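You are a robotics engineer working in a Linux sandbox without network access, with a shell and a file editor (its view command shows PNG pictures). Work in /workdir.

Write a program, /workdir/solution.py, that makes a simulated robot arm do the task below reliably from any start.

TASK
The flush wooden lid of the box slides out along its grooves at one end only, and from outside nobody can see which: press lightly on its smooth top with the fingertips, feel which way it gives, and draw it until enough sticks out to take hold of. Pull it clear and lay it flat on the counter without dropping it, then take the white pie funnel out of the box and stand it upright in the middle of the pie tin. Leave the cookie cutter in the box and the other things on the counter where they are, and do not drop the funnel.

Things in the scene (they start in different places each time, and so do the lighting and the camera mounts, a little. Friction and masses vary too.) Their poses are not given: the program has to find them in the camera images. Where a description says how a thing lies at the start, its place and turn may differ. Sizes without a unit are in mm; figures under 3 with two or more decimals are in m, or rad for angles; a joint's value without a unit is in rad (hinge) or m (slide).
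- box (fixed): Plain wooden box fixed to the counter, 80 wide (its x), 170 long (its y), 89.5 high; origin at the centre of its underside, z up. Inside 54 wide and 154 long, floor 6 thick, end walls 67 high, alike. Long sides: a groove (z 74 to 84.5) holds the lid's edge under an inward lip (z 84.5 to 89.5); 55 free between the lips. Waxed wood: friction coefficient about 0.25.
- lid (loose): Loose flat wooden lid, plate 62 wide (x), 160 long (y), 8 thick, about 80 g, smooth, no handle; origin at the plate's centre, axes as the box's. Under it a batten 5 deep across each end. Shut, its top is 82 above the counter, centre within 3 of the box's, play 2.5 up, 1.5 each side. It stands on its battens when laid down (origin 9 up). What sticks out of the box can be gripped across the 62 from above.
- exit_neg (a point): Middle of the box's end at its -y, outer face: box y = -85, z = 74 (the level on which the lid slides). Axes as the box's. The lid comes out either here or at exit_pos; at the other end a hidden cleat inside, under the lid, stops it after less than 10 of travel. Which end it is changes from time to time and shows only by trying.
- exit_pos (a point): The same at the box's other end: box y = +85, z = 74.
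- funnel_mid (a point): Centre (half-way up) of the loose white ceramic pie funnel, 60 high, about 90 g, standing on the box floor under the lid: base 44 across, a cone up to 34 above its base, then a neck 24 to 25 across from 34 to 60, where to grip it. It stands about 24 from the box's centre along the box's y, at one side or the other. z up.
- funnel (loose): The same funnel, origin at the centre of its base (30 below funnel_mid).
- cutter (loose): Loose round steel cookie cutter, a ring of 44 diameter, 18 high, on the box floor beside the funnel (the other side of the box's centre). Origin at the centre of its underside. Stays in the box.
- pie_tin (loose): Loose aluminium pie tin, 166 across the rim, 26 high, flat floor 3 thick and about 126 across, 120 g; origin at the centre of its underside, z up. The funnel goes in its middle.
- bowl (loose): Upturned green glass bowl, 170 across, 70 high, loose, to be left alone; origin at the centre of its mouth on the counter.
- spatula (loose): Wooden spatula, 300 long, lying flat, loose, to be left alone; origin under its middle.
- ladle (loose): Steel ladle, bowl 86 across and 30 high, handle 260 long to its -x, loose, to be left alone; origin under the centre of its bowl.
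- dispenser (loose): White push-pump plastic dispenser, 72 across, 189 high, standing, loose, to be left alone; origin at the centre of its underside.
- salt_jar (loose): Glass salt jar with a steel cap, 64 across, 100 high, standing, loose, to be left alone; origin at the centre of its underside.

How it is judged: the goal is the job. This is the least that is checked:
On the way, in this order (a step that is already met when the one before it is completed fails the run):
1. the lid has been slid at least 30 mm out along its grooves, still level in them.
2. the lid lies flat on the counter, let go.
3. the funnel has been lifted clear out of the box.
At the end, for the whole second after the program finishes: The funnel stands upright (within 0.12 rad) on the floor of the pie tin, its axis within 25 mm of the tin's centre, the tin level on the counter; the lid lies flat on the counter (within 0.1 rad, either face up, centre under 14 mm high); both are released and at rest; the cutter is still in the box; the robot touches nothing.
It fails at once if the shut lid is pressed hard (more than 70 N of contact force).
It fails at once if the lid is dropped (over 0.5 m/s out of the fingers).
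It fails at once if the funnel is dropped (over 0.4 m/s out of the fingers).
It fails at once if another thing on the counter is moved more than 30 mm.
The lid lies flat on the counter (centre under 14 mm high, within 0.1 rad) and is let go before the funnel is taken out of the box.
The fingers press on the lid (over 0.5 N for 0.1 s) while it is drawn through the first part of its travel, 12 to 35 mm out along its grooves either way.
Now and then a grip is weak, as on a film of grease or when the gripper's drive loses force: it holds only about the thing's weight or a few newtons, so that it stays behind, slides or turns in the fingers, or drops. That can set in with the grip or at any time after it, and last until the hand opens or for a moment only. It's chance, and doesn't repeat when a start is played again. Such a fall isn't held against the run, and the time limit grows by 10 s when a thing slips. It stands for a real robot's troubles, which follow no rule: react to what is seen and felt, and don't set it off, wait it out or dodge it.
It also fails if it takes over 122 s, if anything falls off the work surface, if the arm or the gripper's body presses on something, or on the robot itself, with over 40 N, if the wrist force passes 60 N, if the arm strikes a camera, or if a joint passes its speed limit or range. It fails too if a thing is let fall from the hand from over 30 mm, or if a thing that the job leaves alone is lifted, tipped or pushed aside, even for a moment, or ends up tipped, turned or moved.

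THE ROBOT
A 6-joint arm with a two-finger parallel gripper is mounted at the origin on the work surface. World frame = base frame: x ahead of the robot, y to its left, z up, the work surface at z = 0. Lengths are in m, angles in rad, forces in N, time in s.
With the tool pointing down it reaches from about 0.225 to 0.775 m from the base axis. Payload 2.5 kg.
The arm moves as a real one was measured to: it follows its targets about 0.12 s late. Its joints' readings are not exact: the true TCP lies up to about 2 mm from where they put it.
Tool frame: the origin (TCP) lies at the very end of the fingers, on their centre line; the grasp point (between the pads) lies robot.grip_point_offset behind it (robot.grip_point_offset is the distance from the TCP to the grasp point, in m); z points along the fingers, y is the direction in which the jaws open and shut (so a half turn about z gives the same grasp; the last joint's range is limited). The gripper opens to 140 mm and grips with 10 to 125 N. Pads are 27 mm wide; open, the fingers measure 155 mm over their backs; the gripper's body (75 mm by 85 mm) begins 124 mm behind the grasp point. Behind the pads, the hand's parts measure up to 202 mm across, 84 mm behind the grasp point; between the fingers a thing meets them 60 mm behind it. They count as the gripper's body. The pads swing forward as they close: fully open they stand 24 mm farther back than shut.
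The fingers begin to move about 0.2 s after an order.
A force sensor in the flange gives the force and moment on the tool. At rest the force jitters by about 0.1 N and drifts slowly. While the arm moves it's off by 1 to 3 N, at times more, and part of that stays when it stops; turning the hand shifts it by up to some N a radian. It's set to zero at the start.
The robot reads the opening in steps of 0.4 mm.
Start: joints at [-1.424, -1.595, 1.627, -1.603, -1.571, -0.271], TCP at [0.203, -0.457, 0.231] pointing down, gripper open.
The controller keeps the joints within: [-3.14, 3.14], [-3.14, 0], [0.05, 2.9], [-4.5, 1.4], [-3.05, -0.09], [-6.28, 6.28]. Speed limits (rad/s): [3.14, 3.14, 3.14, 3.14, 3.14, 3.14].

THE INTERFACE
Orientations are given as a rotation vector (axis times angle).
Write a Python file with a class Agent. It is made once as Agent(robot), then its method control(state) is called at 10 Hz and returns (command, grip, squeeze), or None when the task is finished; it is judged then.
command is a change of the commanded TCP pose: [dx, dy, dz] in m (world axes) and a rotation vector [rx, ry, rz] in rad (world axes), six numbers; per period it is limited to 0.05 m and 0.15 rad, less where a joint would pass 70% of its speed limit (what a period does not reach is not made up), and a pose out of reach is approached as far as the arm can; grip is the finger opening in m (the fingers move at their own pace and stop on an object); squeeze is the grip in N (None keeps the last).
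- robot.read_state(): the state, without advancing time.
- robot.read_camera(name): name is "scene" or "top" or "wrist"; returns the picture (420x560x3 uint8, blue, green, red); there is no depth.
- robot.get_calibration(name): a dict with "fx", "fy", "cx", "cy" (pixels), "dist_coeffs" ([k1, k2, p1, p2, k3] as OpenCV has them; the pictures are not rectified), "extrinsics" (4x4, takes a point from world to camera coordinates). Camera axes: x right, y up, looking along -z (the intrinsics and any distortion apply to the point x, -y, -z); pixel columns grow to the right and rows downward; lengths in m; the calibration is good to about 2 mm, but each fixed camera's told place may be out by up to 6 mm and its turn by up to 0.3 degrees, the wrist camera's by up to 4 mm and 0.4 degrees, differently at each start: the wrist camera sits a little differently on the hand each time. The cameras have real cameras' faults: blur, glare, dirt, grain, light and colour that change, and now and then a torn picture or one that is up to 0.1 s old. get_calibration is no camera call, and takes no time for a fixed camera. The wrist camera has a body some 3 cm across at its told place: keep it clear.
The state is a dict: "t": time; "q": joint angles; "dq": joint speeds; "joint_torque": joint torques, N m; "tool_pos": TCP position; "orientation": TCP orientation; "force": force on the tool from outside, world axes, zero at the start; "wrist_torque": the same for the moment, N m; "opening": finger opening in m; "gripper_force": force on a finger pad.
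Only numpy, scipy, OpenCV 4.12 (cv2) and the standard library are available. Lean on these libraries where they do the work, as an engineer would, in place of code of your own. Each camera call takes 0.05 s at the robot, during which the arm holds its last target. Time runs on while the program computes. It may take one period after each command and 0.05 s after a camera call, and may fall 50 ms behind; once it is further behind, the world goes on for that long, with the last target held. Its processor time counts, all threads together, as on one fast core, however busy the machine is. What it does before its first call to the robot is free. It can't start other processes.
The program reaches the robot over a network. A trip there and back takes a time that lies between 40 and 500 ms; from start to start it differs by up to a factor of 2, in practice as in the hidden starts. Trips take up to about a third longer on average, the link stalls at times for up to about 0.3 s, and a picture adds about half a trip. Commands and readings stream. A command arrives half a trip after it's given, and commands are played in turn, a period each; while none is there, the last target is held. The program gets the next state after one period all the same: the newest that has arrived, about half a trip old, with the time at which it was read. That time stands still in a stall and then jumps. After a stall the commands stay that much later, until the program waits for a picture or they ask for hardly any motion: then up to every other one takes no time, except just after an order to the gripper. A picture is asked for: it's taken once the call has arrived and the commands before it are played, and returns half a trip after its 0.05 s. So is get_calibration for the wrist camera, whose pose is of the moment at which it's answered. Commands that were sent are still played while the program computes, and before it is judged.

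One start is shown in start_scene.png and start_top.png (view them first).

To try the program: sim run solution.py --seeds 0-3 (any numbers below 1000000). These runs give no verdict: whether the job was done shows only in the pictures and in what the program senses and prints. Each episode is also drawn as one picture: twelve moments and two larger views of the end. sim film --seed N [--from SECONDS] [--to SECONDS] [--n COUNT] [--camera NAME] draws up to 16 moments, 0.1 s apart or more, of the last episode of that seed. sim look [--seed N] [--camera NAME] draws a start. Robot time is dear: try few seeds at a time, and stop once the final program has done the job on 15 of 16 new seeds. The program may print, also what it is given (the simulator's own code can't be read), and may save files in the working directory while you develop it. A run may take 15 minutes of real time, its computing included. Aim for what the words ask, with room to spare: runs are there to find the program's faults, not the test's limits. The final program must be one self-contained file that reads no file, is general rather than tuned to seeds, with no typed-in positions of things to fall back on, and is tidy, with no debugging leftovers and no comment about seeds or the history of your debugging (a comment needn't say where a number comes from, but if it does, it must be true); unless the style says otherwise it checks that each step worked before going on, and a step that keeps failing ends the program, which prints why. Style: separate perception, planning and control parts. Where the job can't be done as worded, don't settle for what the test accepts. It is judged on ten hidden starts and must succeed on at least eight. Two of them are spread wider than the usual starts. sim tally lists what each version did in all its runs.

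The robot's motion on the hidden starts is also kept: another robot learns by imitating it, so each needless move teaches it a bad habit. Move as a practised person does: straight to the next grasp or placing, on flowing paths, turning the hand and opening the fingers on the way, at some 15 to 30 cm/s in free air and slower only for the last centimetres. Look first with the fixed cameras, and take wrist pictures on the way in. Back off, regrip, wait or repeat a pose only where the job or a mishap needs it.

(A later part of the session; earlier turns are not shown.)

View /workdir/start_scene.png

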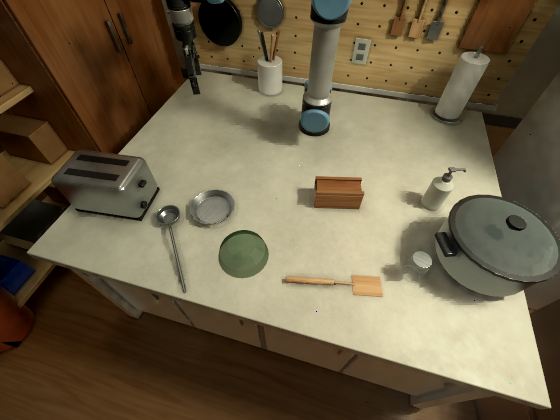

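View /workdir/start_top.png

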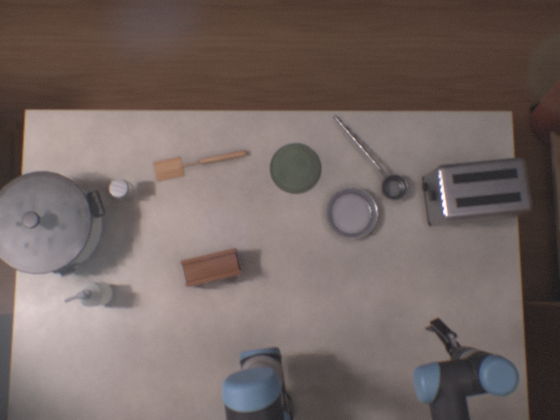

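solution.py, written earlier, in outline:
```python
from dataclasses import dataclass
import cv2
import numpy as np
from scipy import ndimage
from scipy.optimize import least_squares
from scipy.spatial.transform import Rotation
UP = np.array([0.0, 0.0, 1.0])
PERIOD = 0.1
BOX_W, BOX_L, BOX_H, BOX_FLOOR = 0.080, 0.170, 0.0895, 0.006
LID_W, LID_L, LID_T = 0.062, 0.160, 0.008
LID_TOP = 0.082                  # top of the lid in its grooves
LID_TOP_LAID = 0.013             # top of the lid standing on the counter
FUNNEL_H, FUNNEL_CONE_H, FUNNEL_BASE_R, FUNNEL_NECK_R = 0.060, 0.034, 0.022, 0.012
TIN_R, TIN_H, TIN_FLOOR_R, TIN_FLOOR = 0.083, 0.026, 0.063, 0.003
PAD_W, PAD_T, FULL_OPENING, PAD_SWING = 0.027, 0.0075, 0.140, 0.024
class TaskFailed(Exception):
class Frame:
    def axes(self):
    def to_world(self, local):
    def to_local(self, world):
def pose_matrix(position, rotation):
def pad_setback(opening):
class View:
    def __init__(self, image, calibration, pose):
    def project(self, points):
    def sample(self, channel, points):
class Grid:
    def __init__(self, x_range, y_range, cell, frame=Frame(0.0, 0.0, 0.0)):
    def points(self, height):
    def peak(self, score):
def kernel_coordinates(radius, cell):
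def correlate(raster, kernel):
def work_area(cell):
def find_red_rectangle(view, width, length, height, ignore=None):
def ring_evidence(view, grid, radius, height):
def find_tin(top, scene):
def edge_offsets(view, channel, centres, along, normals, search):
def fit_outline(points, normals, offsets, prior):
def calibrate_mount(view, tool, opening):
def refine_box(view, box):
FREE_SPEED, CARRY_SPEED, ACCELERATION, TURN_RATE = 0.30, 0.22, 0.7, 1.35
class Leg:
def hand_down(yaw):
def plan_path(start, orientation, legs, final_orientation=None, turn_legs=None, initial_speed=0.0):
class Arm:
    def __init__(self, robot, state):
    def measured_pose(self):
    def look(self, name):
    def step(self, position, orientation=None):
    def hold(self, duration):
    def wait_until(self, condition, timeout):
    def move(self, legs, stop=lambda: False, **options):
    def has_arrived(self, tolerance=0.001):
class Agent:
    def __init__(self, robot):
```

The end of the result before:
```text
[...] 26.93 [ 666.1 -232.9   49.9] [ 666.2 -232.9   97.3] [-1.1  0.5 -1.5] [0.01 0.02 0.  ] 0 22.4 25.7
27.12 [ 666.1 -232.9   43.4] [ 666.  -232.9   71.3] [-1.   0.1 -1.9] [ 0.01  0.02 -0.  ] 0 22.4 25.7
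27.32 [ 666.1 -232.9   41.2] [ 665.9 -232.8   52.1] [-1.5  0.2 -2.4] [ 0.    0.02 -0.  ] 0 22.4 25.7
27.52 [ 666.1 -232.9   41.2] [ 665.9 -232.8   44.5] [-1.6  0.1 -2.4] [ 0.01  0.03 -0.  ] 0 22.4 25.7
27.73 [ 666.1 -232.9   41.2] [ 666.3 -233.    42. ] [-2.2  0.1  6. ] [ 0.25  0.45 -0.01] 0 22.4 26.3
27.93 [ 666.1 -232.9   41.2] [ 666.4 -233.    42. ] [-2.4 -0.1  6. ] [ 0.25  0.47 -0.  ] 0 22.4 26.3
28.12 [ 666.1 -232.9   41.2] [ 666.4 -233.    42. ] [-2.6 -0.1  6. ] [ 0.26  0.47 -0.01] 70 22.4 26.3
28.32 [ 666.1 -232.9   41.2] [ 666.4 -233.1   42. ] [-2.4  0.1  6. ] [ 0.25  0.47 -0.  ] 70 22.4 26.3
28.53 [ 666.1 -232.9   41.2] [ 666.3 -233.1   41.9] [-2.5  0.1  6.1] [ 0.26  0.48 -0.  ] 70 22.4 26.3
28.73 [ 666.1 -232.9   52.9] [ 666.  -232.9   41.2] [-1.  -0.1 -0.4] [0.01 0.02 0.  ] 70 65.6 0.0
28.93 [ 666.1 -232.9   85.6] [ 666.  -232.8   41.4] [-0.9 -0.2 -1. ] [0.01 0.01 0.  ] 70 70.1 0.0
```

```bash
cd /workdir; cat > dev/u.py <<'E'
import sys,pickle; sys.path.insert(0,'/workdir')
from solution import *
np.set_printoptions(precision=4,suppress=True,linewidth=200)
def T(s): return pose_matrix(s['tool_pos'],Rotation.from_rotvec(s['orientation']))
def load(f):
    log,pics,cal=pickle.load(open(f,'rb')); mount=np.linalg.inv(cal['wrist']['extrinsics']@T(log[0][0]))
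    V=[(n,View(im,cal[n],T(s)@mount if n=='wrist' else np.linalg.inv(cal[n]['extrinsics'])),s) for n,im,s in pics]
    return log,V,mount
def big(v,k=3): return cv2.resize(((v.image/255.)**.7*255).astype(np.uint8),None,fx=k,fy=k,interpolation=cv2.INTER_CUBIC)
def draw(im,v,P,k=3,closed=True,col=(0,255,0)): cv2.polylines(im,[((v.project(P)+.5)*k-.5).round().astype(np.int32)],closed,col)
def rect(w,l,z,y=0): return np.array([[-w/2,y-l/2,z],[w/2,y-l/2,z],[w/2,y+l/2,z],[-w/2,y+l/2,z]])
def tile(ims,n):
    ims=list(ims)+[ims[0]*0]*(-len(ims)%n); cv2.imwrite('/workdir/data/m.png',np.vstack([np.hstack(ims[i:i+n]) for i in range(0,len(ims),n)]))
E
cat > dev/g2.py <<'E'
from u import *
out=[]
for f in sys.argv[1:]:
    log,V,m0=load(f); box,_=find_red_rectangle(V[0][1],BOX_W,BOX_L,.08); _,v,s=V[2]
    m=calibrate_mount(v,T(s),s['opening']); v.pose=T(s)@m; b=refine_box(v,box); print(box,b,s['tool_pos'],(m-m0)[:3,3])
    im=big(v); draw(im,v,b.to_world(rect(BOX_W,BOX_L,BOX_H)))
    o=s['opening']/2
    for sg in (-1,1): draw(im,v,(np.array([[.0135,sg*(o+.0075),-.024,1],[.0135,sg*o,-.024,1],[-.0135,sg*o,-.024,1]])@T(s).T)[:,:3],closed=False)
    out.append(im[240:1020,500:1420])
tile(out,2)
E
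python3 dev/g2.py data/r_079968.pkl data/r_357540.pkl data/r_305819.pkl data/r_403717.pkl
```

View /workdir/data/m.png

```text
Frame(x=np.float64(0.5100000000000003), y=np.float64(-0.034999999999999365), yaw=np.float64(-0.17453292519943453)) Frame(x=np.float64(0.5106384624589425), y=np.float64(-0.049184453571100295), yaw=np.float64(-0.23682430430878243)) [ 0.51  -0.035  0.15 ] [0.0024 0.0002 0.0036]
Frame(x=np.float64(0.6050000000000004), y=np.float64(0.0350000000000007), yaw=np.float64(0.26179938779914735)) Frame(x=np.float64(0.6140142874397798), y=np.float64(0.023440829923159934), yaw=np.float64(0.23191070642283207)) [0.605 0.035 0.15 ] [0.0018 0.0035 0.0032]
Frame(x=np.float64(0.6450000000000005), y=np.float64(0.07500000000000073), yaw=np.float64(-0.17453292519943453)) Frame(x=np.float64(0.6405469701441169), y=np.float64(0.07297279318146715), yaw=np.float64(-0.19233260529202645)) [0.645 0.075 0.15 ] [ 0.0032 -0.0002  0.0019]
Frame(x=np.float64(0.4650000000000003), y=np.float64(0.13000000000000078), yaw=np.float64(-1.7763568394002505e-15)) Frame(x=np.float64(0.46406573448113764), y=np.float64(0.12312477132688303), yaw=np.float64(0.04557839462593126)) [0.465 0.13  0.15 ] [0.0001 0.0011 0.0043]
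```

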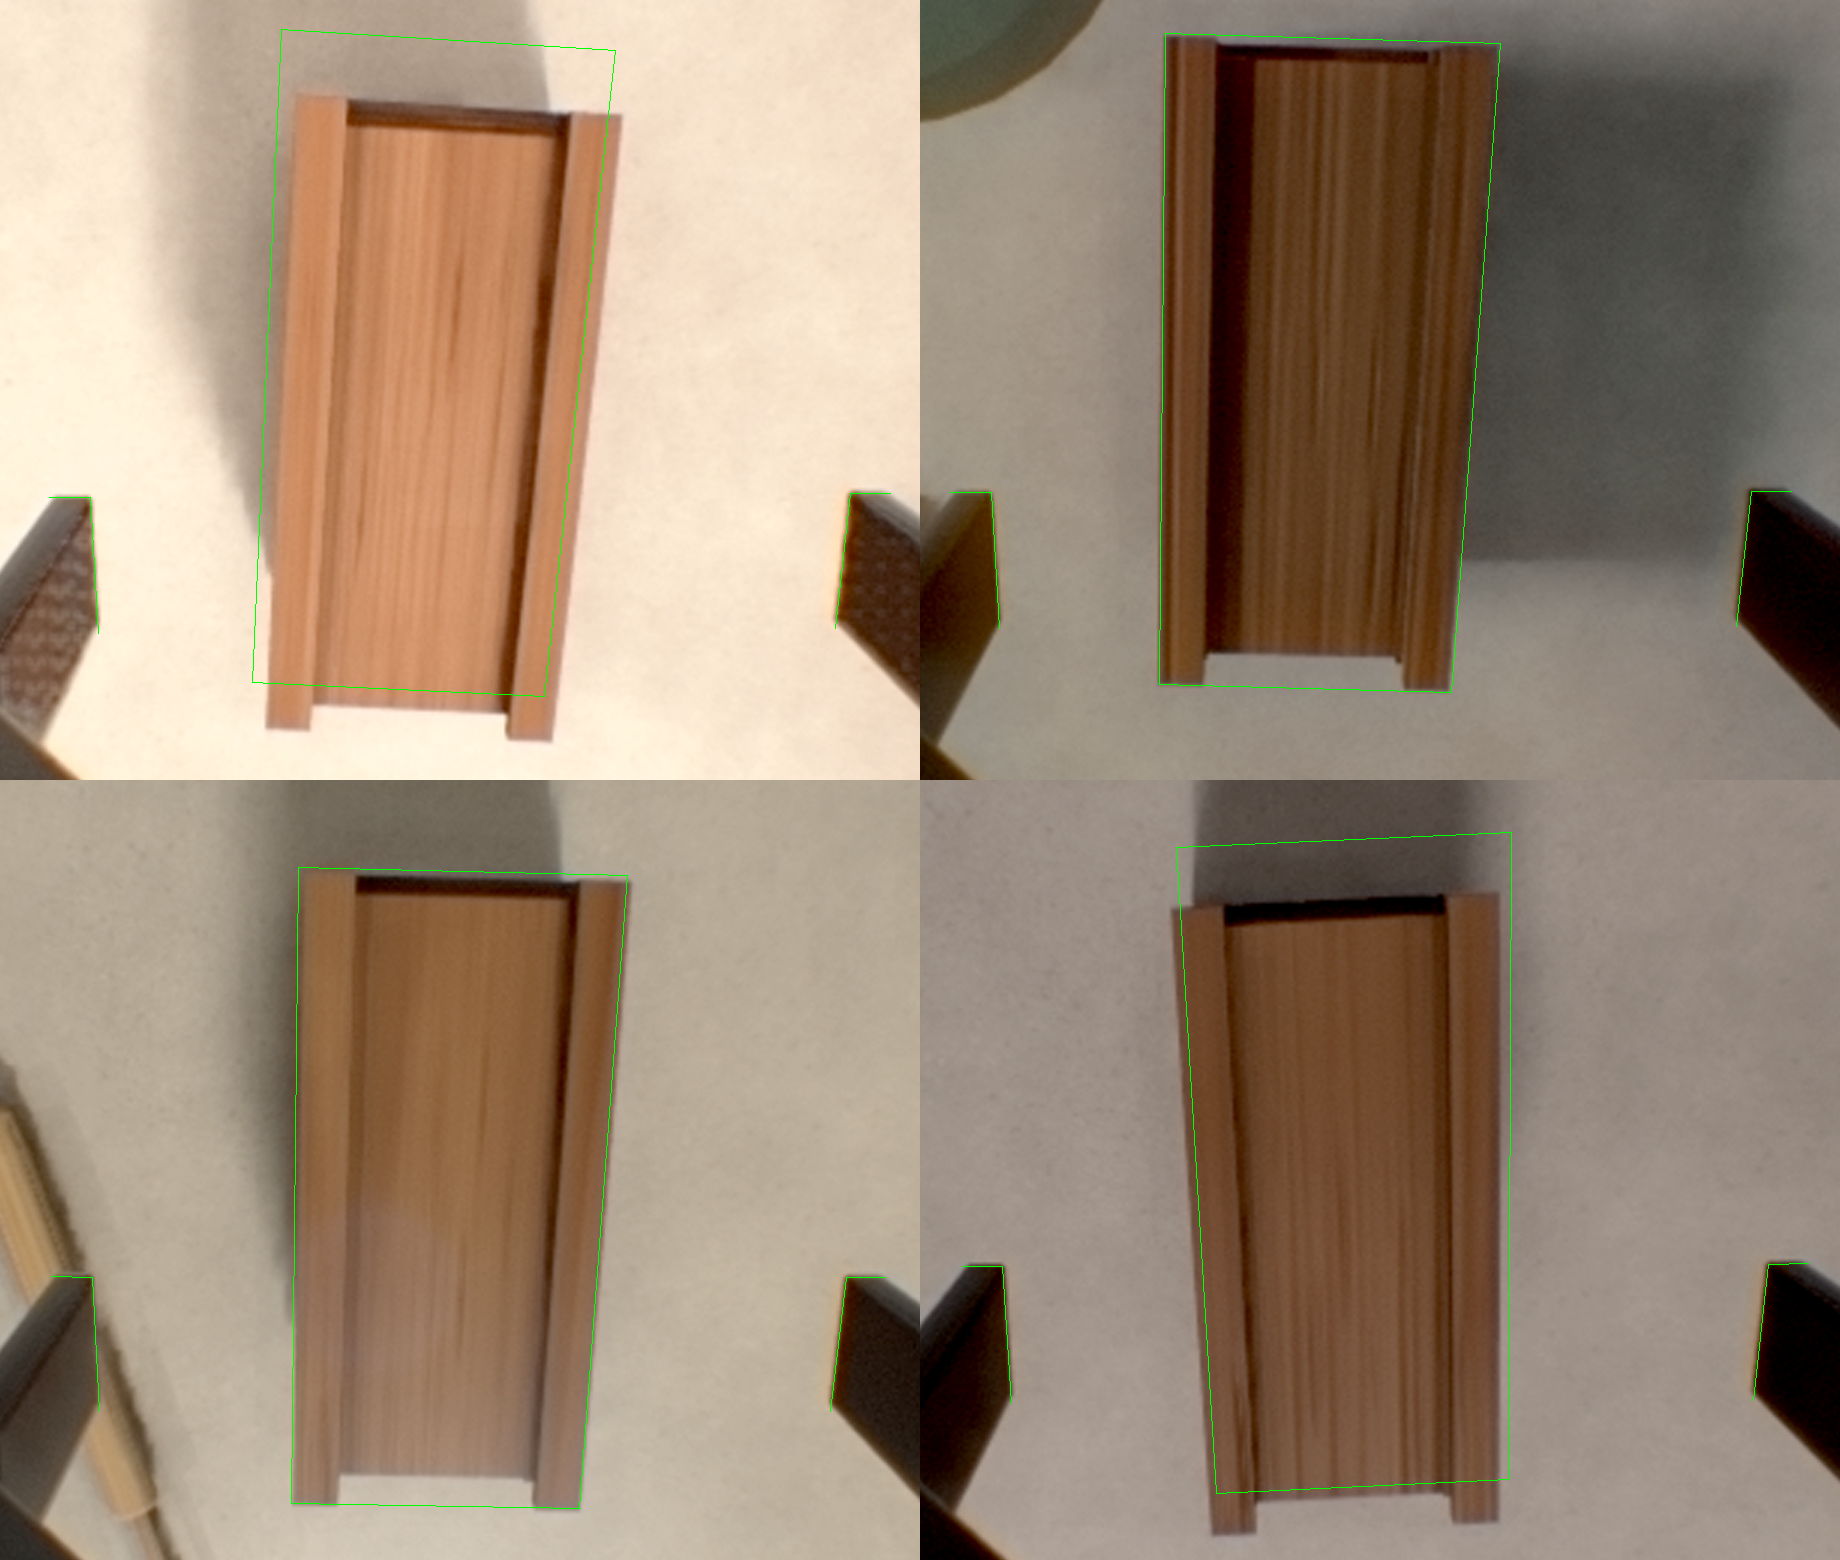

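```bash
cd /workdir; cat > dev/g3.py <<'E'
from u import *
import solution
f0=solution.fit_outline
def f(p,n,o,pr):
    r=f0(p,n,o,pr); print((o*1e3).round(1),r[0],r[1].mean()); return r
solution.fit_outline=f
log,V,m0=load(sys.argv[1]); box,_=find_red_rectangle(V[0][1],BOX_W,BOX_L,.08); _,v,s=V[2]
m=calibrate_mount(v,T(s),s['opening']); v.pose=T(s)@m; b=refine_box(v,box)
E
python3 dev/g3.py data/r_079968.pkl
```

```text
[-0.7 -0.5 -0.7 -0.7 -4.  -3.7 -3.7 -1.7 -2.  -1.7 -1.7 -3.  -3.2 -3. ] [-0.0024 -0.0002 -0.0047  0.0178] 1.0
[ -9.2 -10.  -10.7 -11.7 -12.5 -13.  -13.5 -14.2 -15.2 -16.  -16.7 -17.5  -4.   -4.2   0.8   1.   -3.5  -2.5  -1.5  -0.7   0.    0.8   1.5   2.3   3.    2.3   3.    3.8  -1.5   1.5  -9.7  -2.2] [ 0.0072 -0.0115 -0.063  -0.154 ] 0.78125
[ -5.7  -5.5  -5.5  -5.7  -5.7  -5.5  -5.5  -5.2  -5.2  -5.5  -5.5  -5.5 -11.8 -12.  -11.2   1.8  -8.   -7.5  -7.2  -7.   -7.   -6.7  -7.   -6.7  -6.7  -7.   -8.2  -8.5  10.    2.   10.8   8.8] [-0.0008 -0.0016 -0.0003 -0.1567] 0.78125
[ 3.   2.8  2.8  3.   3.   3.   2.8  2.8  3.   3.   3.3  3.3  1.3  0.3  0.5  0.3 -3.5 -3.2 -3.5 -3.5 -3.5 -3.5 -3.5 -3.2 -3.2 -3.5 -3.5 -3.5  3.5  3.3 -2.2 -1.5] [-0.0032 -0.001   0.001  -0.0062] 0.9375
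```

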